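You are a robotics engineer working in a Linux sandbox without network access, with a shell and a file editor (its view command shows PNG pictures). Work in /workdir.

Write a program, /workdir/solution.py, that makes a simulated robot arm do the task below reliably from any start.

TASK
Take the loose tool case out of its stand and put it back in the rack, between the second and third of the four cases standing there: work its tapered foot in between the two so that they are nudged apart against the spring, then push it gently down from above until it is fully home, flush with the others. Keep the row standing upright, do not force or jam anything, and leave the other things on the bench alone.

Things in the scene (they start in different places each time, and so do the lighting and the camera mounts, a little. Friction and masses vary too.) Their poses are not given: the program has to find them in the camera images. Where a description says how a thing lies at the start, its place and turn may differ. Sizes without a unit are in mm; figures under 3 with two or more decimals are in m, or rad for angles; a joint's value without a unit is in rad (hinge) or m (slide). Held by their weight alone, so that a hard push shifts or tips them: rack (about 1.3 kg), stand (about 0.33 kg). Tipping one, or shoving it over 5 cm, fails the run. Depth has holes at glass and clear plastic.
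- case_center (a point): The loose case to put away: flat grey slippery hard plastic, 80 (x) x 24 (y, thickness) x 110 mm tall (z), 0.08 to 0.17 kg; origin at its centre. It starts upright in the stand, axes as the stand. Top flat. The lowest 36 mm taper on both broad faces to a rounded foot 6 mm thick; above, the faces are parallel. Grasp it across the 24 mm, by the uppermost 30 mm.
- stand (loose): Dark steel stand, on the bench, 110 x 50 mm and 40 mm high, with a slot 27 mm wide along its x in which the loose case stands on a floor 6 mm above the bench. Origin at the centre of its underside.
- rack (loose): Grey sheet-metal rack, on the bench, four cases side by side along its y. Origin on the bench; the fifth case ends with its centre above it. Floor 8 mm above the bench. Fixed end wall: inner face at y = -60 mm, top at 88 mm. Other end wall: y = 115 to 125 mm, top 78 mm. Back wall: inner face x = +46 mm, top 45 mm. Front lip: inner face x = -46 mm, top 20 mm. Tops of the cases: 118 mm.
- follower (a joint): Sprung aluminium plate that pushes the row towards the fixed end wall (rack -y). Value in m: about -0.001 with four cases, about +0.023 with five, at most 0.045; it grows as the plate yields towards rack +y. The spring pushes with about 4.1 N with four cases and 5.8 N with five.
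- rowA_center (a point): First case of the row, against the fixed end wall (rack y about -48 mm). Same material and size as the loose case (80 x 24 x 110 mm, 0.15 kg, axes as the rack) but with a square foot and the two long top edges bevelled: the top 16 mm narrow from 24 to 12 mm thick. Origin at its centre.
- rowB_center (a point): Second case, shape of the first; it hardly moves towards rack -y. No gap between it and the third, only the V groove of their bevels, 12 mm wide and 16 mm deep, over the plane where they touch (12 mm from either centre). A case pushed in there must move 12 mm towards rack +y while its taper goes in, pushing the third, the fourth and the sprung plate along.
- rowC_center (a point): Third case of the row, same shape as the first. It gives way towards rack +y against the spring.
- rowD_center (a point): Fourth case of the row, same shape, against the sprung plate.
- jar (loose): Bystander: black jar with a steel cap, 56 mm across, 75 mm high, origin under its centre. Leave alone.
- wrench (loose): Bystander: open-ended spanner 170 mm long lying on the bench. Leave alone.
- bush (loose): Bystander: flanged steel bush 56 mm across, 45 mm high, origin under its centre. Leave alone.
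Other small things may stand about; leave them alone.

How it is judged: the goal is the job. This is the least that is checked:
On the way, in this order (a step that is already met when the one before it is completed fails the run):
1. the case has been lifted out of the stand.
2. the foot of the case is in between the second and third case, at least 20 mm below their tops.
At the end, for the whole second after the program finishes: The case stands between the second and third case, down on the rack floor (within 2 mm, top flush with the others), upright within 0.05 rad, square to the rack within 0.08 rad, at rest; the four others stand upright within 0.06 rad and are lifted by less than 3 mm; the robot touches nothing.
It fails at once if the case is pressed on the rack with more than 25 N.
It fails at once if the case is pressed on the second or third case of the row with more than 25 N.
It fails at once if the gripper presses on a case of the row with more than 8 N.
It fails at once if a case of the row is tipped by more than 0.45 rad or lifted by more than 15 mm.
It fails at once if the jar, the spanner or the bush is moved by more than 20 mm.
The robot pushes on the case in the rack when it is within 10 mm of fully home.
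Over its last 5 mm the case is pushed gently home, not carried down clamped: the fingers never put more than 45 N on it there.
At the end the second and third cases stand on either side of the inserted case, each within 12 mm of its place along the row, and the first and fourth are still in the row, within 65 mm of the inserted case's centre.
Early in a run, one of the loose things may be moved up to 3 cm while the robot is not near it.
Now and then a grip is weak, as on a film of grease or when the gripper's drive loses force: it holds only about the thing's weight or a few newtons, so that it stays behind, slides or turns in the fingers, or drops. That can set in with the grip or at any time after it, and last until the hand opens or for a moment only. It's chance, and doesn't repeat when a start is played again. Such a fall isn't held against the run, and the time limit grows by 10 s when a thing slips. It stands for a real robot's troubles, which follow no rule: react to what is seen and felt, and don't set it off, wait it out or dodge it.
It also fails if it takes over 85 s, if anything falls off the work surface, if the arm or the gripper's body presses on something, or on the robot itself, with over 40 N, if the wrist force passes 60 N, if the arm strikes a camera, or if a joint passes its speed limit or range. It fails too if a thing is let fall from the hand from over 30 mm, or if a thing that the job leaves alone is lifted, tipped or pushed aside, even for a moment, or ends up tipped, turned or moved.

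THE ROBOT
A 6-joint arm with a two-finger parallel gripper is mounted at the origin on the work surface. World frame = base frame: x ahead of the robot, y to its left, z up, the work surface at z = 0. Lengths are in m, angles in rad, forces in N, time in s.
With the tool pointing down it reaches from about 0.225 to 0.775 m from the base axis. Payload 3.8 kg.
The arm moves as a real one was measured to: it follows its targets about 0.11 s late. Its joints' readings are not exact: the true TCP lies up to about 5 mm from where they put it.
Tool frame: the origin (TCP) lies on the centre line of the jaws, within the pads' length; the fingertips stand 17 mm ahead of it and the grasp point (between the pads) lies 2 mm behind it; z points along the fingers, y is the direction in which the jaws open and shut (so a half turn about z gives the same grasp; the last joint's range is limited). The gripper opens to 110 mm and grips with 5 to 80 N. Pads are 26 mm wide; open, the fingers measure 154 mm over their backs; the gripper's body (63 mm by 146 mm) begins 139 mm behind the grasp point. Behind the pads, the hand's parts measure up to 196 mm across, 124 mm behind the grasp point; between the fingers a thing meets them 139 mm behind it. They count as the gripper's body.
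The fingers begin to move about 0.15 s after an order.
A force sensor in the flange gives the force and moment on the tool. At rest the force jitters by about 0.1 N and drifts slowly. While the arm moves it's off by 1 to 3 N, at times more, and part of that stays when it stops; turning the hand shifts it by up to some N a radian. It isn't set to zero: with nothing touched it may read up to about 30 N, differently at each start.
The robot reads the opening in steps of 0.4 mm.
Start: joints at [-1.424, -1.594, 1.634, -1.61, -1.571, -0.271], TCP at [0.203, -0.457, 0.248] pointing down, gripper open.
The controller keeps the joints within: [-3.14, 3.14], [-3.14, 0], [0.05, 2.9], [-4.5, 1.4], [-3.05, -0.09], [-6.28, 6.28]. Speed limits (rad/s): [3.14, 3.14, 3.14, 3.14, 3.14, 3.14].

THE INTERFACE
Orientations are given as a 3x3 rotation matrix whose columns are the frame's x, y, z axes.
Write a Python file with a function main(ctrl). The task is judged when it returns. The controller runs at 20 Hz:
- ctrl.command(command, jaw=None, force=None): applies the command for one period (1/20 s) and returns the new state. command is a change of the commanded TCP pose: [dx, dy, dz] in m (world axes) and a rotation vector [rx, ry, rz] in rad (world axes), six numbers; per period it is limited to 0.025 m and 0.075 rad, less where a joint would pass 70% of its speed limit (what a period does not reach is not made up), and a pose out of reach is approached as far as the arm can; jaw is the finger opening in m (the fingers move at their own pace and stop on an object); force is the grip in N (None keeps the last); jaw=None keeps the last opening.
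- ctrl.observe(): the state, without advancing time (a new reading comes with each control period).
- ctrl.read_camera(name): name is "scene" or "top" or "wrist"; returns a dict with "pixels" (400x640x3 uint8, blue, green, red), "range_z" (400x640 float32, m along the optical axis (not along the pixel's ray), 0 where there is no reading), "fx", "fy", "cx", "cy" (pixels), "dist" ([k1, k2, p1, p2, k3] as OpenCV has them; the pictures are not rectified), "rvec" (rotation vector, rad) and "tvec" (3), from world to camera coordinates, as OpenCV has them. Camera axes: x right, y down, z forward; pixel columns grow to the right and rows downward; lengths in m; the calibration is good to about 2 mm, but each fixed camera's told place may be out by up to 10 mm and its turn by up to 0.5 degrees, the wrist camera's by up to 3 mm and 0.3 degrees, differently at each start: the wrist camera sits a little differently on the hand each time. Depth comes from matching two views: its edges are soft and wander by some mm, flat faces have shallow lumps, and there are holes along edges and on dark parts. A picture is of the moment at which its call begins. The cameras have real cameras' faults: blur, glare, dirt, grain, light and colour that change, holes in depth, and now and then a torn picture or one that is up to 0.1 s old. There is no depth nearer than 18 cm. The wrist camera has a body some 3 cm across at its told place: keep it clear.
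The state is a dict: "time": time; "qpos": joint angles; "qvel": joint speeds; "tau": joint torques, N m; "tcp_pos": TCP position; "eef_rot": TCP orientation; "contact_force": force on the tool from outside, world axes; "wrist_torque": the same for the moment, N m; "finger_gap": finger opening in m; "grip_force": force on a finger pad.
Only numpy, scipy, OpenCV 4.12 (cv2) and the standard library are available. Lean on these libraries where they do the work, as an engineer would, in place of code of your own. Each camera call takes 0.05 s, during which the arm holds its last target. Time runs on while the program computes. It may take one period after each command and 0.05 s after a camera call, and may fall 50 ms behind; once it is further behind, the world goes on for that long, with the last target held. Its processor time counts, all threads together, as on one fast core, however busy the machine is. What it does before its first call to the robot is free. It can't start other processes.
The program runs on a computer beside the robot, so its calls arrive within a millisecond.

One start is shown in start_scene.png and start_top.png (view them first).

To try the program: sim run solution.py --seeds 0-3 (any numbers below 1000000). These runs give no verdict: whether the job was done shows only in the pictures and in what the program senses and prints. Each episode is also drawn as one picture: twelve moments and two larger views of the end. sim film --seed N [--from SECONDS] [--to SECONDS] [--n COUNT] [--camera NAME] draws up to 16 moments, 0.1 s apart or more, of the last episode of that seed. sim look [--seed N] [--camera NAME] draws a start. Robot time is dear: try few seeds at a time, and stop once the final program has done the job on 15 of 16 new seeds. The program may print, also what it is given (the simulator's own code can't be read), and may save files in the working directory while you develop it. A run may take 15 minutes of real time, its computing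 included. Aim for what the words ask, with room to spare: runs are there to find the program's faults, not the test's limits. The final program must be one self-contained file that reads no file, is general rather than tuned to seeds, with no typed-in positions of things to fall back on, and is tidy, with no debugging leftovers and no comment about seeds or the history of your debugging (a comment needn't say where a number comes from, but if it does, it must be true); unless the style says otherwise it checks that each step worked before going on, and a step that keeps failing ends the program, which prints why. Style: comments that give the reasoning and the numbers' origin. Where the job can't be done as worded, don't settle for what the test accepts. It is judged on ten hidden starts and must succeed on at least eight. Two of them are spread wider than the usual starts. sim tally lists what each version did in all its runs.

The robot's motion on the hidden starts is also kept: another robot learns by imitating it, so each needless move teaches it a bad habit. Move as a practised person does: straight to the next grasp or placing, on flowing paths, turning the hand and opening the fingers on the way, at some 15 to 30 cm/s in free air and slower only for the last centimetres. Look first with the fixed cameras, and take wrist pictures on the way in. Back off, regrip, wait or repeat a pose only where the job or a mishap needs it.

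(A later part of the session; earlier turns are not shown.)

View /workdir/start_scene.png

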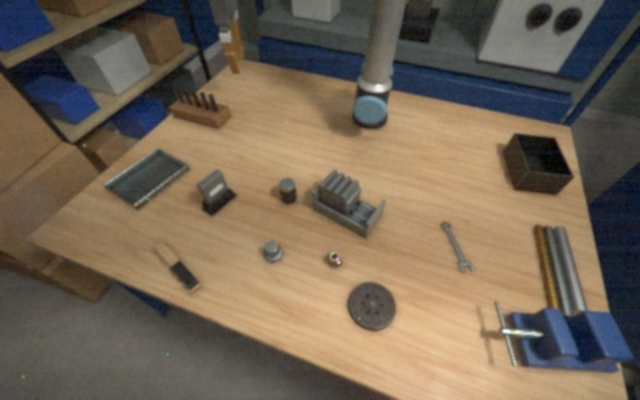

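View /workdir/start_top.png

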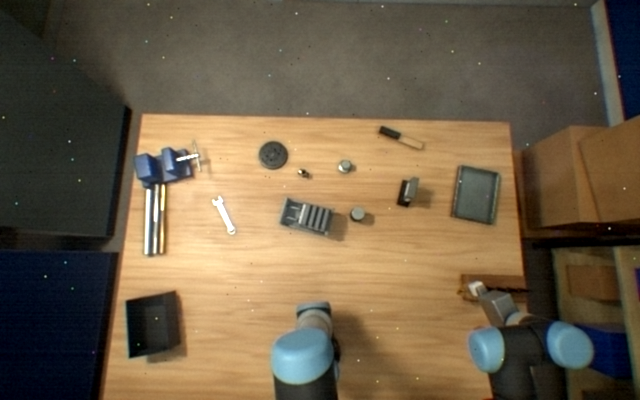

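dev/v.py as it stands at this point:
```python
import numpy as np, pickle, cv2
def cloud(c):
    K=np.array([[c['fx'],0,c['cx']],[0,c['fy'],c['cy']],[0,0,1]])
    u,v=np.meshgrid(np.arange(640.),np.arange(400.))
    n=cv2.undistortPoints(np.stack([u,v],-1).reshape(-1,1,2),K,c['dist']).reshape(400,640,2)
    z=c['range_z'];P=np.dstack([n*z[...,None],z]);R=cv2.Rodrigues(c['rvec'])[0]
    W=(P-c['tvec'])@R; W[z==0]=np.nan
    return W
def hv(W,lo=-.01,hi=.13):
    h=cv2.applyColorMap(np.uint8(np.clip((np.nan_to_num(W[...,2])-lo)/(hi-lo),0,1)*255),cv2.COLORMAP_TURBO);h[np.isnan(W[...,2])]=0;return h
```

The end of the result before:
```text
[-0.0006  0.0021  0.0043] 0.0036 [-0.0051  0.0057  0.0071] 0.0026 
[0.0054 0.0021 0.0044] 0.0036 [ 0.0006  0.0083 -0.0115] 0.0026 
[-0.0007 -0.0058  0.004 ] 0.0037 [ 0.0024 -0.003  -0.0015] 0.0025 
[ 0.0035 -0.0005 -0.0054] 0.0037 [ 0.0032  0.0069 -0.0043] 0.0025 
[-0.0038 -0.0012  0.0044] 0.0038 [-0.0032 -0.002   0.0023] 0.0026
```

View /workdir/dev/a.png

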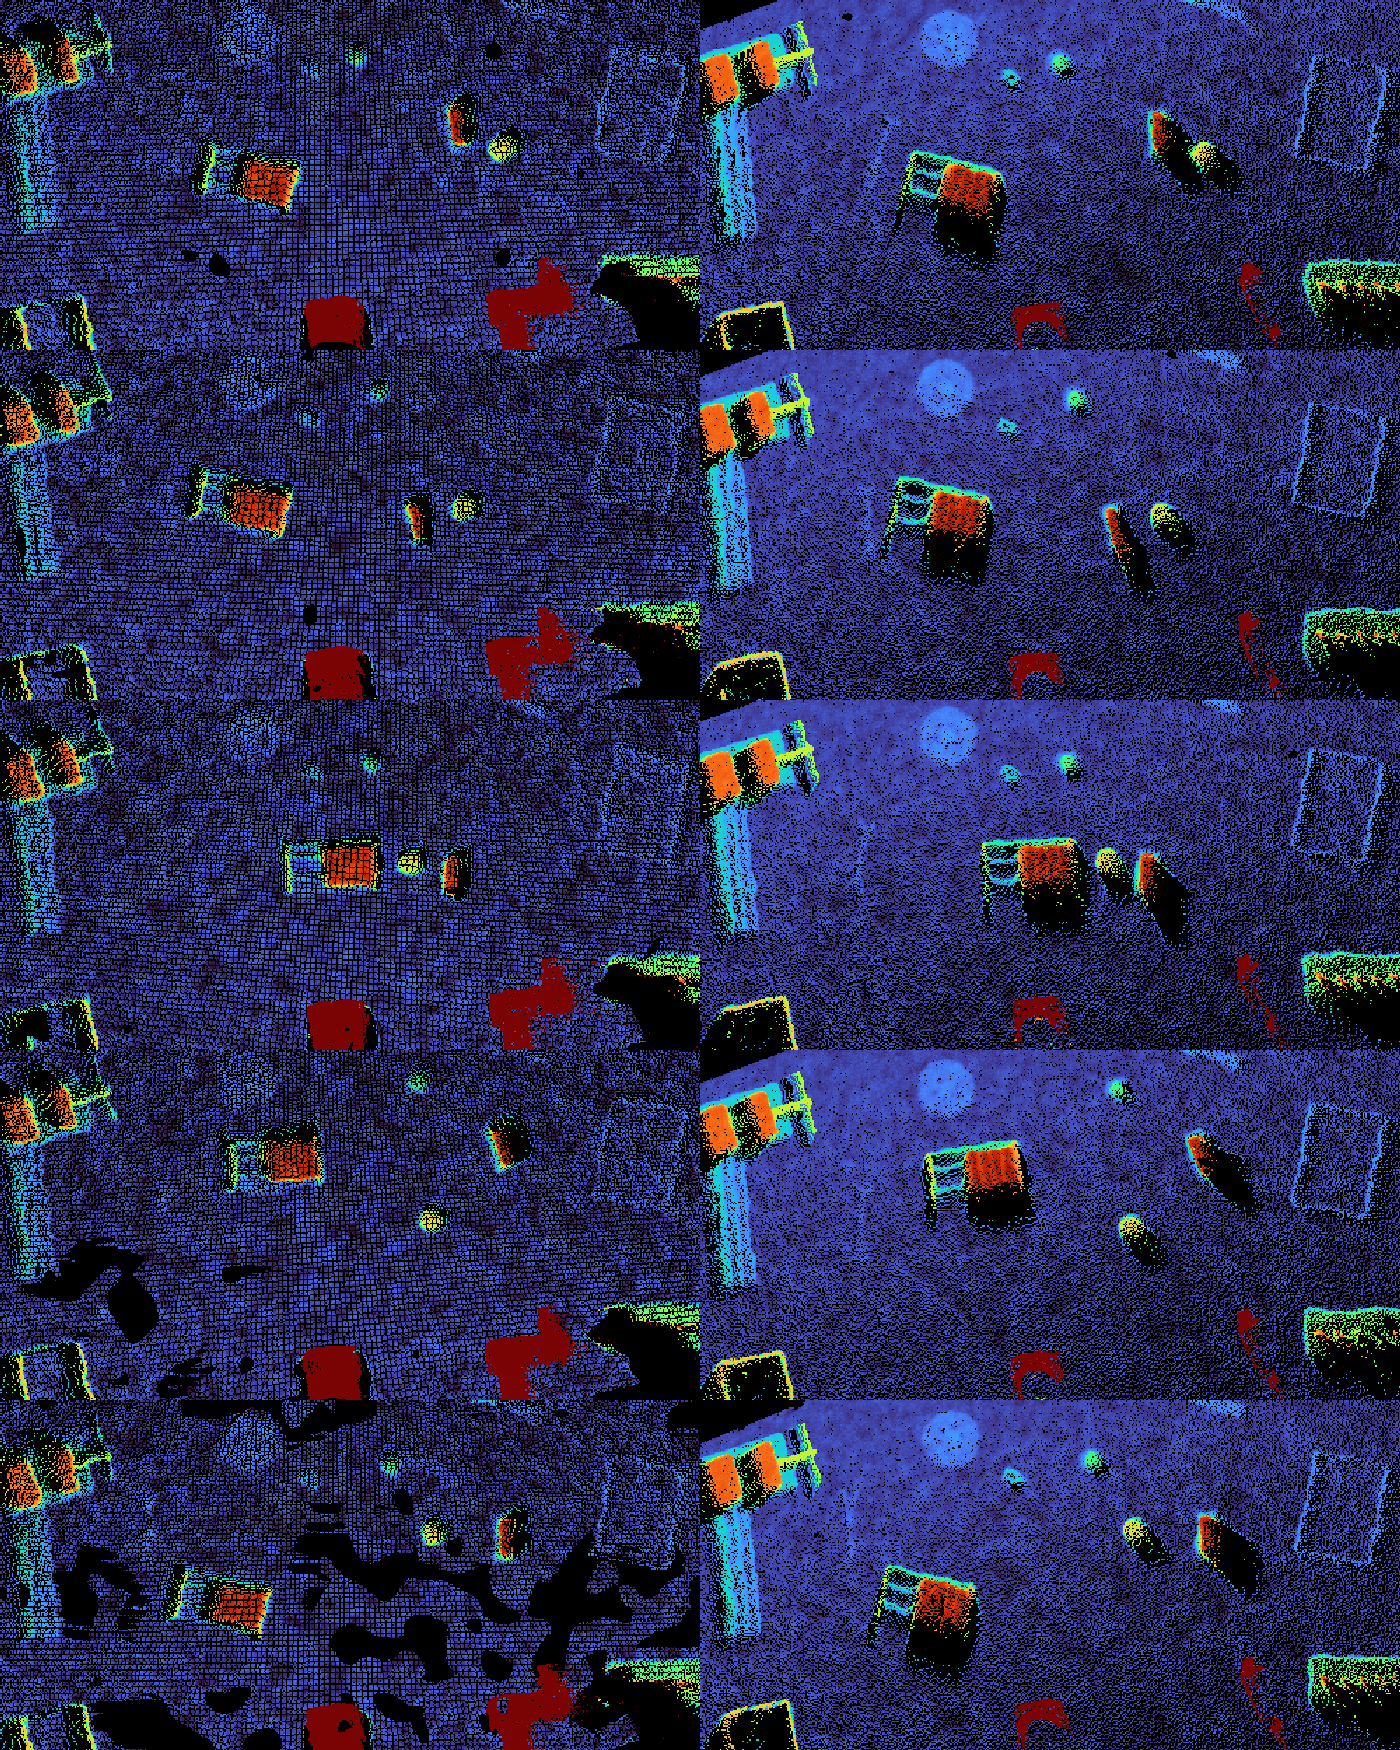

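```bash
cd /workdir/dev; cat > base.py <<'E'
import numpy as np, cv2
from scipy.spatial.transform import Rotation
cv2.setNumThreads(1)
DT=0.05
_rays={}
def cloud(pic, step=1):
    key=(pic['fx'],step)
    if key not in _rays:
        K=np.array([[pic['fx'],0,pic['cx']],[0,pic['fy'],pic['cy']],[0,0,1]])
        u,v=np.meshgrid(np.arange(0,640.,step),np.arange(0,400.,step))
        n=cv2.undistortPoints(np.stack([u,v],-1).reshape(-1,1,2),K,np.asarray(pic['dist'],float)).reshape(-1,2)
        _rays[key]=np.c_[n,np.ones(len(n))].astype(np.float32)
    z=pic['range_z'][::step,::step].ravel(); ok=z>0
    R=cv2.Rodrigues(np.asarray(pic['rvec'],float))[0]
    return (_rays[key][ok]*z[ok,None]-pic['tvec'])@R
def level(P):
    r=np.hypot(P[:,0],P[:,1]);P=P[(r>.2)&(r<.85)&(P[:,0]>0)&(P[:,2]>-.04)]
    b=P[P[:,2]<.03][::11]
    for t in (.015,.008,.006):
        A=np.c_[b[:,:2],np.ones(len(b))];k=np.linalg.lstsq(A,b[:,2],rcond=None)[0];b=b[abs(b[:,2]-A@k)<t]
    P[:,2]-=P[:,:2]@k[:2]+k[2]
    return P
def blobs(P,lo,hi,res=.004):
    Q=P[(P[:,2]>lo)&(P[:,2]<hi)]
    ij=((Q[:,:2]+.9)/res).astype(int);g=np.zeros((450,450),np.uint8);g[ij[:,0],ij[:,1]]=1
    n,lab=cv2.connectedComponents(cv2.dilate(g,np.ones((3,3),np.uint8)));l=lab[ij[:,0],ij[:,1]]
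    return [Q[l==i] for i in range(1,n) if (l==i).sum()>=20]
def rect(B):
    best=None
    a=np.arange(0,np.pi/2,.02);u=B[:,:2]@np.array([np.cos(a),np.sin(a)]);v=B[:,:2]@np.array([-np.sin(a),np.cos(a)])
    u0,u1=np.percentile(u,[2,98],axis=0);v0,v1=np.percentile(v,[2,98],axis=0)
    i=np.argmin((u1-u0)*(v1-v0));c,s=np.cos(a[i]),np.sin(a[i]);um,vm=(u0[i]+u1[i])/2,(v0[i]+v1[i])/2
    L,W,y=u1[i]-u0[i],v1[i]-v0[i],a[i]
    if L<W:L,W,y=W,L,y-np.pi/2
    return np.array([c*um-s*vm,s*um+c*vm]),y,L,W
E
python3 -c "
from base import *;import pickle
np.set_printoptions(precision=3,suppress=True)
for i in range(12):
  d=pickle.load(open(f'g{i}.pkl','rb'))
  for n in('top','scene'):
    P=level(cloud(d[n]))
    for B in blobs(P,.097,.14):
      c,y,L,W=rect(B);print(i,n,len(B),c,np.array([y,L,W,np.percentile(B[:,2],80)]))
"
```

```text
0 top 93 [ 0.553 -0.085] [0.24  0.072 0.02  0.113]
0 top 461 [0.611 0.22 ] [-1.411  0.095  0.072  0.117]
0 scene 48 [0.201 0.023] [-1.431  0.075  0.009  0.138]
0 scene 20 [ 0.249 -0.583] [0.6   0.037 0.01  0.11 ]
0 scene 34 [ 0.256 -0.678] [-1.531  0.059  0.022  0.111]
0 scene 221 [ 0.566 -0.096] [0.36  0.078 0.026 0.115]
0 scene 1156 [0.626 0.208] [-1.311  0.096  0.079  0.116]
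1 top 490 [0.458 0.177] [1.28  0.09  0.071 0.116]
1 top 125 [ 0.58  -0.228] [0.12  0.072 0.024 0.118]
1 scene 768 [0.447 0.179] [1.28  0.094 0.081 0.116]
1 scene 220 [ 0.567 -0.234] [0.06  0.081 0.03  0.115]
2 top 100 [ 0.455 -0.184] [-0.311  0.071  0.021  0.117]
2 top 438 [0.549 0.177] [1.36  0.098 0.072 0.116]
2 scene 219 [ 0.457 -0.185] [-0.271  0.08   0.031  0.115]
2 scene 913 [0.552 0.18 ] [1.36  0.097 0.078 0.117]
3 top 498 [0.454 0.252] [1.52  0.095 0.071 0.116]
3 top 83 [ 0.547 -0.282] [-0.351  0.067  0.017  0.113]
3 scene 796 [0.455 0.251] [1.5   0.09  0.082 0.117]
3 scene 246 [ 0.55  -0.288] [-0.291  0.078  0.037  0.117]
4 top 92 [ 0.483 -0.143] [0.18  0.064 0.021 0.114]
4 top 472 [0.509 0.196] [1.4   0.099 0.07  0.115]
4 scene 159 [ 0.465 -0.14 ] [0.24  0.09  0.023 0.115]
4 scene 817 [0.5   0.203] [1.38  0.093 0.077 0.117]
5 top 95 [ 0.479 -0.215] [-0.031  0.062  0.023  0.114]
5 top 495 [0.494 0.001] [-1.471  0.094  0.073  0.115]
5 scene 49 [0.2   0.031] [-1.451  0.067  0.008  0.138]
5 scene 20 [ 0.254 -0.584] [0.64  0.033 0.011 0.109]
5 scene 20 [ 0.252 -0.716] [1.48  0.062 0.016 0.106]
5 scene 209 [ 0.479 -0.209] [-0.051  0.083  0.033  0.114]
5 scene 703 [0.499 0.011] [1.56  0.091 0.08  0.116]
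6 top 436 [0.602 0.085] [-1.571  0.089  0.071  0.115]
6 top 114 [ 0.634 -0.272] [-0.131  0.074  0.024  0.115]
6 scene 66 [0.203 0.024] [-1.411  0.07   0.01   0.137]
6 scene 970 [0.615 0.09 ] [1.56  0.094 0.079 0.115]
6 scene 277 [ 0.644 -0.27 ] [0.    0.077 0.033 0.116]
7 top 478 [0.611 0.121] [-1.531  0.096  0.074  0.117]
7 top 106 [ 0.64  -0.326] [0.28  0.068 0.022 0.12 ]
7 scene 1001 [0.598 0.126] [-1.471  0.097  0.077  0.118]
7 scene 219 [ 0.626 -0.324] [0.38  0.079 0.03  0.115]
8 top 32 [ 0.251 -0.639] [1.38  0.088 0.011 0.117]
8 top 506 [0.53  0.177] [-1.411  0.097  0.074  0.117]
8 top 115 [ 0.555 -0.221] [-0.231  0.069  0.024  0.115]
8 scene 43 [0.201 0.027] [-1.431  0.061  0.009  0.138]
8 scene 20 [ 0.247 -0.588] [0.92  0.03  0.011 0.113]
8 scene 865 [0.534 0.181] [-1.391  0.094  0.08   0.117]
8 scene 200 [ 0.564 -0.223] [-0.131  0.081  0.025  0.115]
9 top 493 [0.551 0.244] [1.44  0.094 0.074 0.115]
9 top 107 [ 0.557 -0.261] [-0.311  0.067  0.022  0.117]
9 scene 1011 [0.549 0.253] [1.44  0.096 0.081 0.117]
9 scene 230 [ 0.554 -0.26 ] [-0.411  0.074  0.031  0.116]
10 top 122 [ 0.515 -0.281] [0.34  0.074 0.025 0.115]
10 top 485 [ 0.614 -0.005] [1.36  0.098 0.074 0.115]
10 scene 194 [ 0.514 -0.278] [0.32  0.08  0.028 0.115]
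10 scene 928 [0.617 0.006] [1.4   0.093 0.078 0.117]
11 top 443 [0.408 0.236] [1.38  0.09  0.069 0.116]
11 top 121 [ 0.556 -0.331] [0.1   0.073 0.026 0.117]
11 scene 727 [0.416 0.232] [1.28  0.097 0.082 0.115]
11 scene 223 [ 0.563 -0.341] [0.1   0.076 0.036 0.114]
```

```bash
cd /workdir/dev; cat > rec.py <<'E'

# ---- development recorder
import pickle as _pk, os as _os, time as _tm
class _Rec:
    def __init__(s,c): s.c=c; s.log=[]; s.pics=[]
    def observe(s): return s.c.observe()
    def command(s,cmd,jaw=None,force=None):
        st=s.c.command(cmd,jaw=jaw,force=force); s.log.append((np.array(cmd),jaw,force,st)); return st
    def read_camera(s,n):
        st=s.c.observe(); p=s.c.read_camera(n); s.pics.append((n,st,p)); return p
_main=main
def main(ctrl):
    r=_Rec(ctrl)
    try: _main(r)
    finally:
        i=0
        while _os.path.exists(f'/workdir/dev/r{i}.pkl'): i+=1
        _pk.dump((r.log,r.pics),open(f'/workdir/dev/r{i}.pkl','wb')); print('saved',i)
E
cat > e1.py <<'E'
def down(y): 
    c,s=np.cos(y),np.sin(y); return np.array([[-c,-s,0],[-s,c,0],[0,0,-1.]])
def main(ctrl):
    P=level(cloud(ctrl.read_camera('scene')))
    for B in blobs(P,.097,.14):
        c,y,L,W=rect(B)
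        if len(B)>100 and W<.045: cc,cy=c,y
        if W>.06: rc,ry=c,(y%np.pi)-np.pi/2
    s=ctrl.observe(); S=dict(p=s['tcp_pos'].copy(),R=s['eef_rot'].copy())
    def go(p,y,T,jaw=None,force=None,pics=()):
        n=int(T/DT);d=np.array(p)-S['p'];w=Rotation.from_matrix(down(y)@S['R'].T).as_rotvec();f0=0
        for i in range(1,n+1):
            t=i/n;f=t**3*(10-15*t+6*t*t);st=ctrl.command(np.r_[d,w]*(f-f0),jaw=jaw,force=force);f0=f
            if i in pics: ctrl.read_camera('wrist')
        S['p']=np.array(p);S['R']=down(y);return st
    def wait(T,**k):
        for i in range(int(T/DT)): st=ctrl.command(np.zeros(6),**k)
        return st
    pic=lambda:ctrl.read_camera('wrist')
    go([*cc,.19],cy,2.5,jaw=.07,pics=(25,30,35,40));wait(.4);pic();pic()
    go([*cc,.108],cy,1.2,pics=(8,12,16));wait(.3);pic()
    wait(1.2,jaw=0.,force=40);pic()
    go([*cc,.25],cy,1.4,pics=(6,14));wait(.4);pic()
    go([*rc,.25],ry,2.5,pics=(20,25,30,35,40));wait(.4);pic();pic()
    go([*rc,.225],ry,.8);wait(.4);pic()
E
cat base.py e1.py rec.py > x.py; cd ..; sim run dev/x.py --seeds 0; cd dev
cat > sh.py <<'E'
from v import *
import sys
log,pics=pickle.load(open(f'r{sys.argv[1]}.pkl','rb'))
pics=[p for p in pics if p[0]=='wrist']
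idx=[int(a) for a in sys.argv[2:]]
print(len(pics))
T=[]
for i in idx:
    n,st,p=pics[i];im=p['pixels'].copy();cv2.putText(im,f"{i} t={st['time']:.2f}",(5,20),0,.6,(0,255,0),2)
    T.append(np.hstack([im,hv(cloud(p),0,.26 if st['tcp_pos'][2]>.2 else .14)]))
cv2.imwrite('a.png',np.vstack(T))
E
python3 sh.py 0 1 4 9 10; cp a.png b.png; python3 sh.py 0 13 15 17 21
```

View /workdir/dev/b.png

View /workdir/dev/a.png

```text
seed 0: ran (13.75 s)
  peaks (forces smoothed over 0.04 s; joint_speed as a share of its limit): {'wrist_N': 3.61, 'joint_speed': 0.26}
  printed:
    saved 0
seed 0 drawn, picture: /workdir/pics/film_13_0.png
1 run
22
22
```

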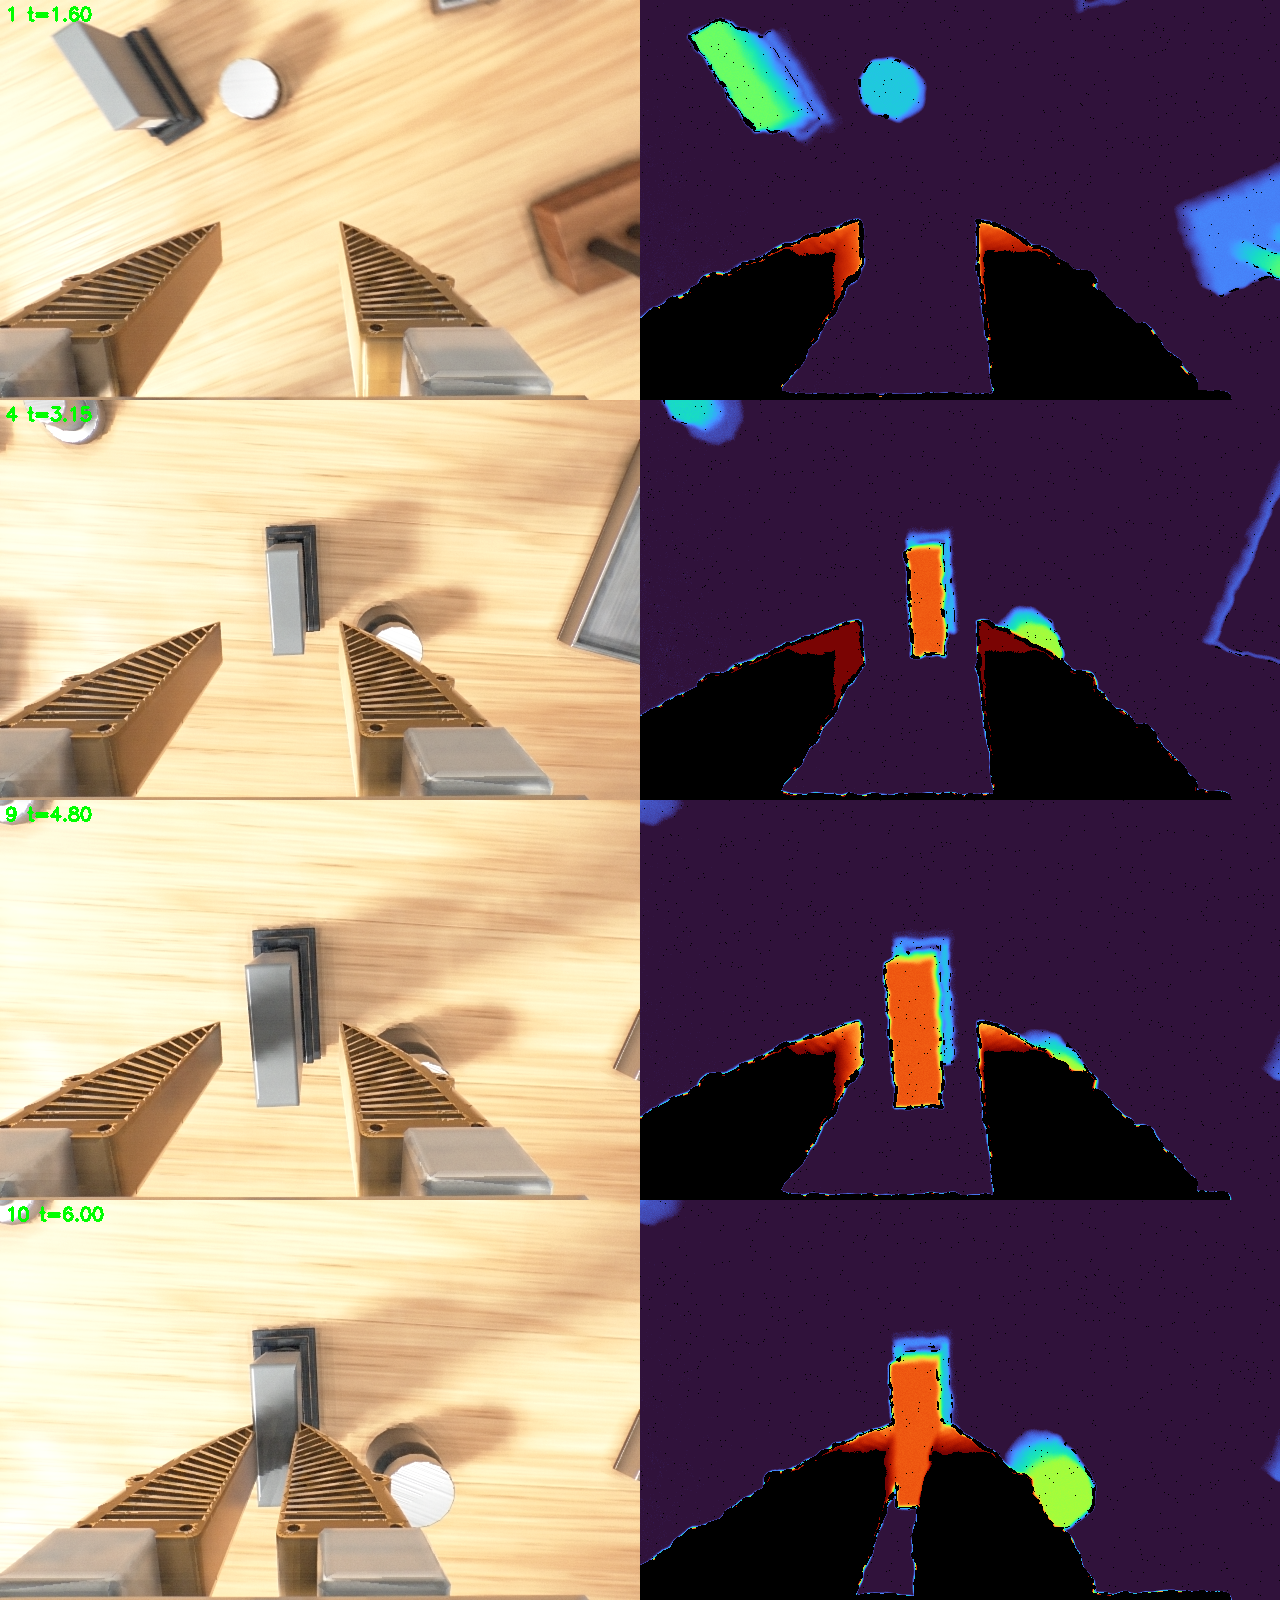

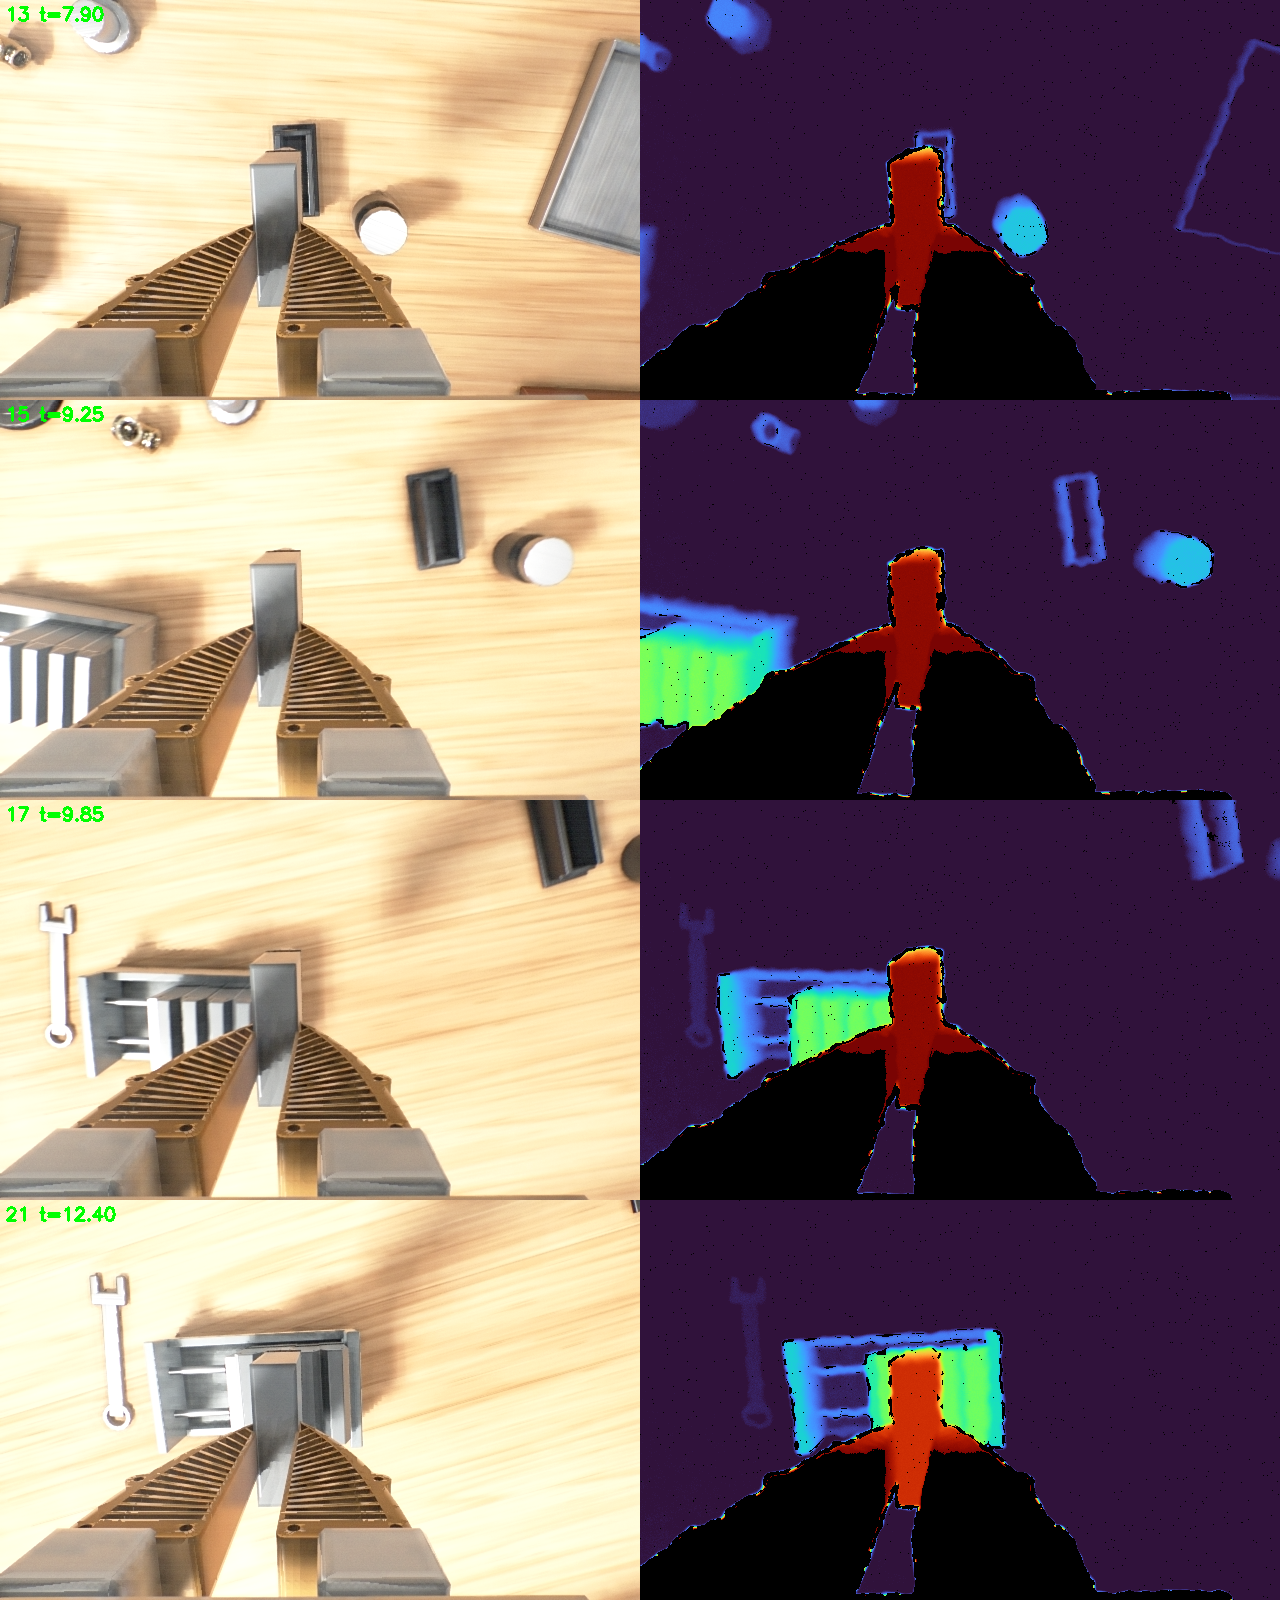

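```bash
cd /workdir/dev; cat > t2.py <<'E'
from base import *;import pickle,v
np.set_printoptions(precision=4,suppress=True,linewidth=170)
log,pics=pickle.load(open('r0.pkl','rb'));pics=pics[1:]
for i,(n,st,p) in enumerate(pics):
    P=cloud(p);R=cv2.Rodrigues(p['rvec'])[0];o=-R.T@p['tvec']
    b=P[abs(P[:,2])<.012][::11]
    for t in(.005,.003,.002):
        A=np.c_[b[:,:2]-st['tcp_pos'][:2],np.ones(len(b))];k=np.linalg.lstsq(A,b[:,2],rcond=None)[0];r=b[:,2]-A@k;b=b[abs(r)<t]
    print(i,round(st['time'],2),st['tcp_pos'],st['eef_rot'].T@(o-st['tcp_pos']),k,r.std().round(4))
    if i<8:
        for B in blobs(P[np.hypot(*(P[:,:2]-st['tcp_pos'][:2]).T)<.25],.108,.125):
            c,y,L,W=rect(B);print('     ',len(B),c,np.array([y,L,W,np.median(B[:,2])]))
T=[]
for i in (16,17,18,19,21):
    P=cloud(pics[i][2]);c=pics[21][1]['tcp_pos'];Q=(P-c*[1,1,0])@pics[21][1]['eef_rot']*[-1,1,-1]
    Q=Q[(abs(Q[:,0])<.09)&(abs(Q[:,1]-.03)<.13)&(Q[:,2]<.14)]
    H=np.full((180,260),np.nan);Q=Q[np.argsort(Q[:,2])];H[((.09-Q[:,0])*1e3).astype(int),((.16-Q[:,1])*1e3).astype(int)]=Q[:,2]
    G=np.zeros((180,260,3),np.uint8);m=(Q[:,0]<.03)&(Q[:,0]>-.03);G[np.clip(((.14-Q[m,2])*1.2e3).astype(int),0,179),((.16-Q[m,1])*1e3).astype(int)]=255
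    G2=np.zeros((180,260,3),np.uint8);m=(abs(Q[:,1])<.045);G2[np.clip(((.14-Q[m,2])*1.2e3).astype(int),0,179),((.13-Q[m,0])*1e3).astype(int)]=255
    T.append(np.hstack([v.hv(np.dstack([H]*3),0,.125),G,G2]))
cv2.imwrite('a.png',cv2.resize(np.vstack(T),None,fx=2,fy=2,interpolation=0))
for c,j,f,s in log[80::3]: print(round(s['time'],2),s['tcp_pos'],s['contact_force'].round(2),s['wrist_torque'].round(3),s['finger_gap'],round(s['grip_force'],1))
E
python3 t2.py
```

View /workdir/dev/a.png

View /workdir/pics/film_13_0.png

```text
0 1.3 [ 0.357  -0.363   0.2236] [-0.07   -0.0244 -0.2051] [ 0.0033  0.0138 -0.0041] 0.0009
      332 [ 0.2477 -0.578 ] [0.98   0.0154 0.0132 0.1125]
      1260 [ 0.5523 -0.2315] [0.1    0.0333 0.0228 0.1145]
1 1.6 [ 0.4247 -0.3215  0.2129] [-0.07   -0.0244 -0.2051] [ 0.001   0.0139 -0.0042] 0.0009
      3499 [ 0.5734 -0.2292] [0.1    0.076  0.0235 0.1137]
2 1.9 [ 0.4861 -0.2837  0.2031] [-0.07   -0.0244 -0.2051] [-0.0001  0.0128 -0.0042] 0.001
      3267 [ 0.5739 -0.2305] [0.1    0.0735 0.0228 0.1129]
3 2.2 [ 0.5324 -0.2552  0.1957] [-0.07   -0.0244 -0.2051] [-0.0021  0.0127 -0.0043] 0.001
      3077 [ 0.5738 -0.2311] [0.12   0.0735 0.0218 0.1124]
4 3.15 [ 0.5675 -0.2335  0.19  ] [-0.07   -0.0244 -0.2051] [-0.0035  0.0127 -0.0043] 0.0009
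      2819 [ 0.574  -0.2318] [0.1    0.0743 0.0203 0.1121]
5 3.2 [ 0.5675 -0.2335  0.19  ] [-0.07   -0.0244 -0.2051] [-0.0035  0.0127 -0.0043] 0.0009
      2894 [ 0.5734 -0.2319] [0.1    0.0748 0.021  0.1122]
6 3.65 [ 0.5676 -0.2336  0.1804] [-0.07   -0.0244 -0.2051] [-0.0038  0.013  -0.0044] 0.0009
      3131 [ 0.5731 -0.2313] [0.1    0.0755 0.0212 0.1122]
7 3.9 [ 0.5676 -0.2336  0.1592] [-0.07   -0.0244 -0.2051] [-0.0038  0.013  -0.0042] 0.0008
      3727 [ 0.5736 -0.2317] [0.08   0.0757 0.0213 0.1123]
      36 [ 0.5482 -0.1833] [-1.1508  0.0316  0.0308  0.119 ]
8 4.15 [ 0.5676 -0.2336  0.1334] [-0.07   -0.0244 -0.2051] [-0.0037  0.0131 -0.0041] 0.0008
9 4.8 [ 0.5675 -0.2335  0.108 ] [-0.07   -0.0244 -0.2051] [-0.0036  0.013  -0.0039] 0.0008
10 6.0 [ 0.5675 -0.2335  0.108 ] [-0.07   -0.0244 -0.2051] [-0.0035  0.013  -0.0039] 0.0008
11 6.35 [ 0.5673 -0.2334  0.1119] [-0.07   -0.0244 -0.2051] [-0.0036  0.0132 -0.0039] 0.0008
12 6.8 [ 0.5675 -0.2335  0.1635] [-0.07   -0.0244 -0.2051] [-0.0037  0.013  -0.0042] 0.0009
13 7.9 [ 0.5674 -0.2335  0.2499] [-0.07   -0.0244 -0.2051] [-0.0031  0.0123 -0.0046] 0.0011
14 8.95 [ 0.5378 -0.1308  0.2499] [-0.07   -0.0244 -0.2051] [-0.0048  0.0132 -0.0045] 0.0009
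15 9.25 [ 0.517  -0.0591  0.2499] [-0.0739 -0.0334 -0.205 ] [-0.0052  0.0131 -0.0042] 0.0009
16 9.55 [0.4948 0.0172 0.2499] [-0.07   -0.0244 -0.2051] [-0.0064  0.0125 -0.0042] 0.001
17 9.85 [0.4745 0.0866 0.25  ] [-0.07   -0.0244 -0.2051] [-0.0073  0.0118 -0.0041] 0.0009
18 10.15 [0.4591 0.1389 0.2499] [-0.07   -0.0244 -0.2051] [-0.0078  0.011  -0.004 ] 0.0009
19 11.1 [0.4474 0.1785 0.2499] [-0.07   -0.0244 -0.2051] [-0.0085  0.0105 -0.0041] 0.0009
20 11.15 [0.4474 0.1785 0.2499] [-0.07   -0.0244 -0.2051] [-0.0083  0.0105 -0.0041] 0.0009
21 12.4 [0.4474 0.1785 0.2249] [-0.07   -0.0244 -0.2051] [-0.0083  0.0104 -0.0039] 0.0009
4.55 [ 0.5674 -0.2335  0.1089] [ -1.37   4.99 -11.74] [ 0.276  0.055 -0.017] 0.07009699999999999 0.0
4.7 [ 0.5675 -0.2335  0.108 ] [ -1.91   4.78 -11.3 ] [ 0.276  0.068 -0.034] 0.07009699999999999 0.0
4.9 [ 0.5675 -0.2335  0.108 ] [ -1.73   4.76 -11.47] [ 0.277  0.039 -0.014] 0.07009699999999999 0.0
5.05 [ 0.5675 -0.2335  0.108 ] [ -2.01   4.62 -11.25] [ 0.274  0.059 -0.029] 0.060922 0.0
5.2 [ 0.5675 -0.2335  0.108 ] [ -2.11   4.63 -11.42] [ 0.265  0.083 -0.022] 0.022019999999999998 39.9
5.35 [ 0.5675 -0.2335  0.108 ] [ -1.78   4.83 -10.87] [ 0.266  0.068 -0.021] 0.022019999999999998 39.9
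5.5 [ 0.5675 -0.2335  0.108 ] [ -2.06   4.56 -11.43] [ 0.255  0.06  -0.021] 0.022019999999999998 39.9
5.65 [ 0.5675 -0.2335  0.108 ] [ -2.05   4.69 -11.04] [ 0.266  0.071 -0.018] 0.022019999999999998 39.9
5.8 [ 0.5675 -0.2335  0.108 ] [ -1.98   4.66 -11.34] [ 0.256  0.07  -0.005] 0.022019999999999998 39.9
5.95 [ 0.5675 -0.2335  0.108 ] [ -1.83   4.55 -11.24] [ 0.264  0.075 -0.024] 0.022019999999999998 39.9
6.15 [ 0.5675 -0.2335  0.108 ] [ -1.68   4.54 -11.83] [ 0.266  0.043 -0.02 ] 0.022019999999999998 39.9
6.3 [ 0.5673 -0.2334  0.1098] [ -2.12   4.34 -13.18] [ 0.277  0.062 -0.011] 0.022019999999999998 39.9
6.5 [ 0.5673 -0.2334  0.12  ] [ -2.45   4.53 -14.42] [ 0.294  0.088 -0.035] 0.022019999999999998 39.9
6.65 [ 0.5673 -0.2334  0.1375] [ -0.89   4.32 -13.84] [ 0.282  0.05  -0.022] 0.022019999999999998 39.9
6.8 [ 0.5675 -0.2335  0.1635] [ -2.05   4.3  -13.44] [ 0.309  0.062 -0.028] 0.022019999999999998 39.9
7.0 [ 0.5674 -0.2335  0.1934] [ -1.73   4.83 -13.29] [ 0.292  0.074 -0.024] 0.022019999999999998 39.9
7.15 [ 0.5676 -0.2336  0.2189] [ -1.23   5.14 -11.29] [ 0.266  0.06  -0.029] 0.022019999999999998 39.9
7.3 [ 0.5676 -0.2336  0.2379] [ -1.68   4.36 -12.49] [ 0.268  0.056 -0.018] 0.022019999999999998 39.9
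7.45 [ 0.5675 -0.2336  0.2475] [ -1.56   4.84 -12.41] [ 0.264  0.059 -0.02 ] 0.022019999999999998 39.9
7.6 [ 0.5675 -0.2335  0.2497] [ -1.42   4.82 -12.87] [ 0.289  0.054 -0.028] 0.022019999999999998 39.9
7.75 [ 0.5674 -0.2335  0.2499] [ -1.44   4.97 -13.13] [ 0.299  0.045 -0.022] 0.022019999999999998 39.9
7.9 [ 0.5674 -0.2335  0.2499] [ -1.42   5.01 -13.13] [ 0.293  0.04  -0.018] 0.022019999999999998 39.9
8.1 [ 0.5674 -0.2334  0.2499] [ -1.03   5.08 -12.8 ] [ 0.268  0.033 -0.019] 0.022019999999999998 39.9
8.25 [ 0.5668 -0.2314  0.2498] [ -1.44   3.72 -12.55] [ 0.195  0.045 -0.021] 0.022019999999999998 39.9
8.4 [ 0.5647 -0.2242  0.2498] [ -1.54   3.68 -12.14] [ 0.171  0.036 -0.02 ] 0.022019999999999998 39.9
8.55 [ 0.5605 -0.2096  0.2498] [ -1.25   3.53 -12.95] [ 0.158  0.013 -0.026] 0.022019999999999998 39.9
8.7 [ 0.5538 -0.1866  0.2498] [ -1.38   3.1  -12.27] [ 0.155  0.032 -0.024] 0.022019999999999998 39.9
8.85 [ 0.5449 -0.1555  0.2499] [ -2.25   4.63 -13.73] [ 0.186  0.027 -0.02 ] 0.022019999999999998 39.9
9.05 [ 0.5313 -0.1085  0.2501] [ -2.1    3.53 -12.21] [ 0.192  0.038 -0.019] 0.022019999999999998 39.9
9.2 [ 0.5212 -0.0739  0.2499] [ -0.78   3.4  -13.37] [ 0.171  0.001 -0.02 ] 0.022019999999999998 39.9
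9.4 [ 0.5068 -0.0243  0.25  ] [ -1.69   2.72 -11.5 ] [-0.096 -0.064 -0.032] 0.022019999999999998 39.9
9.55 [0.4948 0.0172 0.2499] [ -0.5    5.37 -13.39] [ 0.314  0.04  -0.034] 0.022019999999999998 39.9
9.75 [0.4817 0.0618 0.2499] [ -0.77   4.01 -12.72] [ 0.177 -0.003 -0.036] 0.022019999999999998 39.9
9.95 [0.4686 0.1062 0.25  ] [ -1.09   5.87 -13.03] [ 0.287  0.017 -0.026] 0.022019999999999998 39.9
10.1 [0.4616 0.1304 0.2499] [  0.08   5.87 -12.59] [ 0.35   0.025 -0.033] 0.022019999999999998 39.9
10.3 [0.4542 0.1556 0.2499] [ -0.24   5.   -12.24] [ 0.221 -0.023 -0.035] 0.022019999999999998 39.9
10.45 [0.4503 0.1686 0.2499] [ -0.83   6.91 -13.17] [ 0.41   0.04  -0.033] 0.022019999999999998 39.9
10.6 [0.4481 0.1761 0.2499] [ -0.09   5.98 -12.38] [ 0.366  0.033 -0.039] 0.022019999999999998 39.9
10.75 [0.4475 0.1783 0.2499] [ -0.72   5.84 -12.42] [ 0.319  0.014 -0.039] 0.022019999999999998 39.9
10.9 [0.4474 0.1785 0.2499] [ -0.39   5.91 -12.31] [ 0.301  0.005 -0.045] 0.022019999999999998 39.9
11.05 [0.4474 0.1785 0.2499] [ -0.46   5.85 -12.5 ] [ 0.307  0.004 -0.036] 0.022019999999999998 39.9
11.3 [0.4474 0.1785 0.2499] [ -0.49   5.75 -12.32] [ 0.292  0.006 -0.025] 0.022019999999999998 39.9
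11.45 [0.4475 0.1785 0.2485] [ -0.56   5.72 -12.67] [ 0.3    0.001 -0.023] 0.022019999999999998 39.9
11.6 [0.4475 0.1785 0.243 ] [ -0.86   5.94 -12.08] [ 0.299  0.015 -0.027] 0.022019999999999998 39.9
11.75 [0.4474 0.1785 0.2348] [ -0.27   5.11 -12.46] [ 0.294  0.011 -0.042] 0.022019999999999998 39.9
11.9 [0.4474 0.1785 0.228 ] [  0.08   5.68 -12.95] [ 0.301 -0.005 -0.022] 0.022019999999999998 39.9
12.05 [0.4474 0.1785 0.2252] [ -0.65   5.9  -13.02] [ 0.292  0.008 -0.031] 0.022019999999999998 39.9
12.2 [0.4474 0.1785 0.2249] [ -0.3    5.92 -12.47] [ 0.296 -0.001 -0.027] 0.022019999999999998 39.9
12.35 [0.4474 0.1785 0.2249] [ -0.3    5.86 -12.72] [ 0.301  0.018 -0.036] 0.022019999999999998 39.9
```

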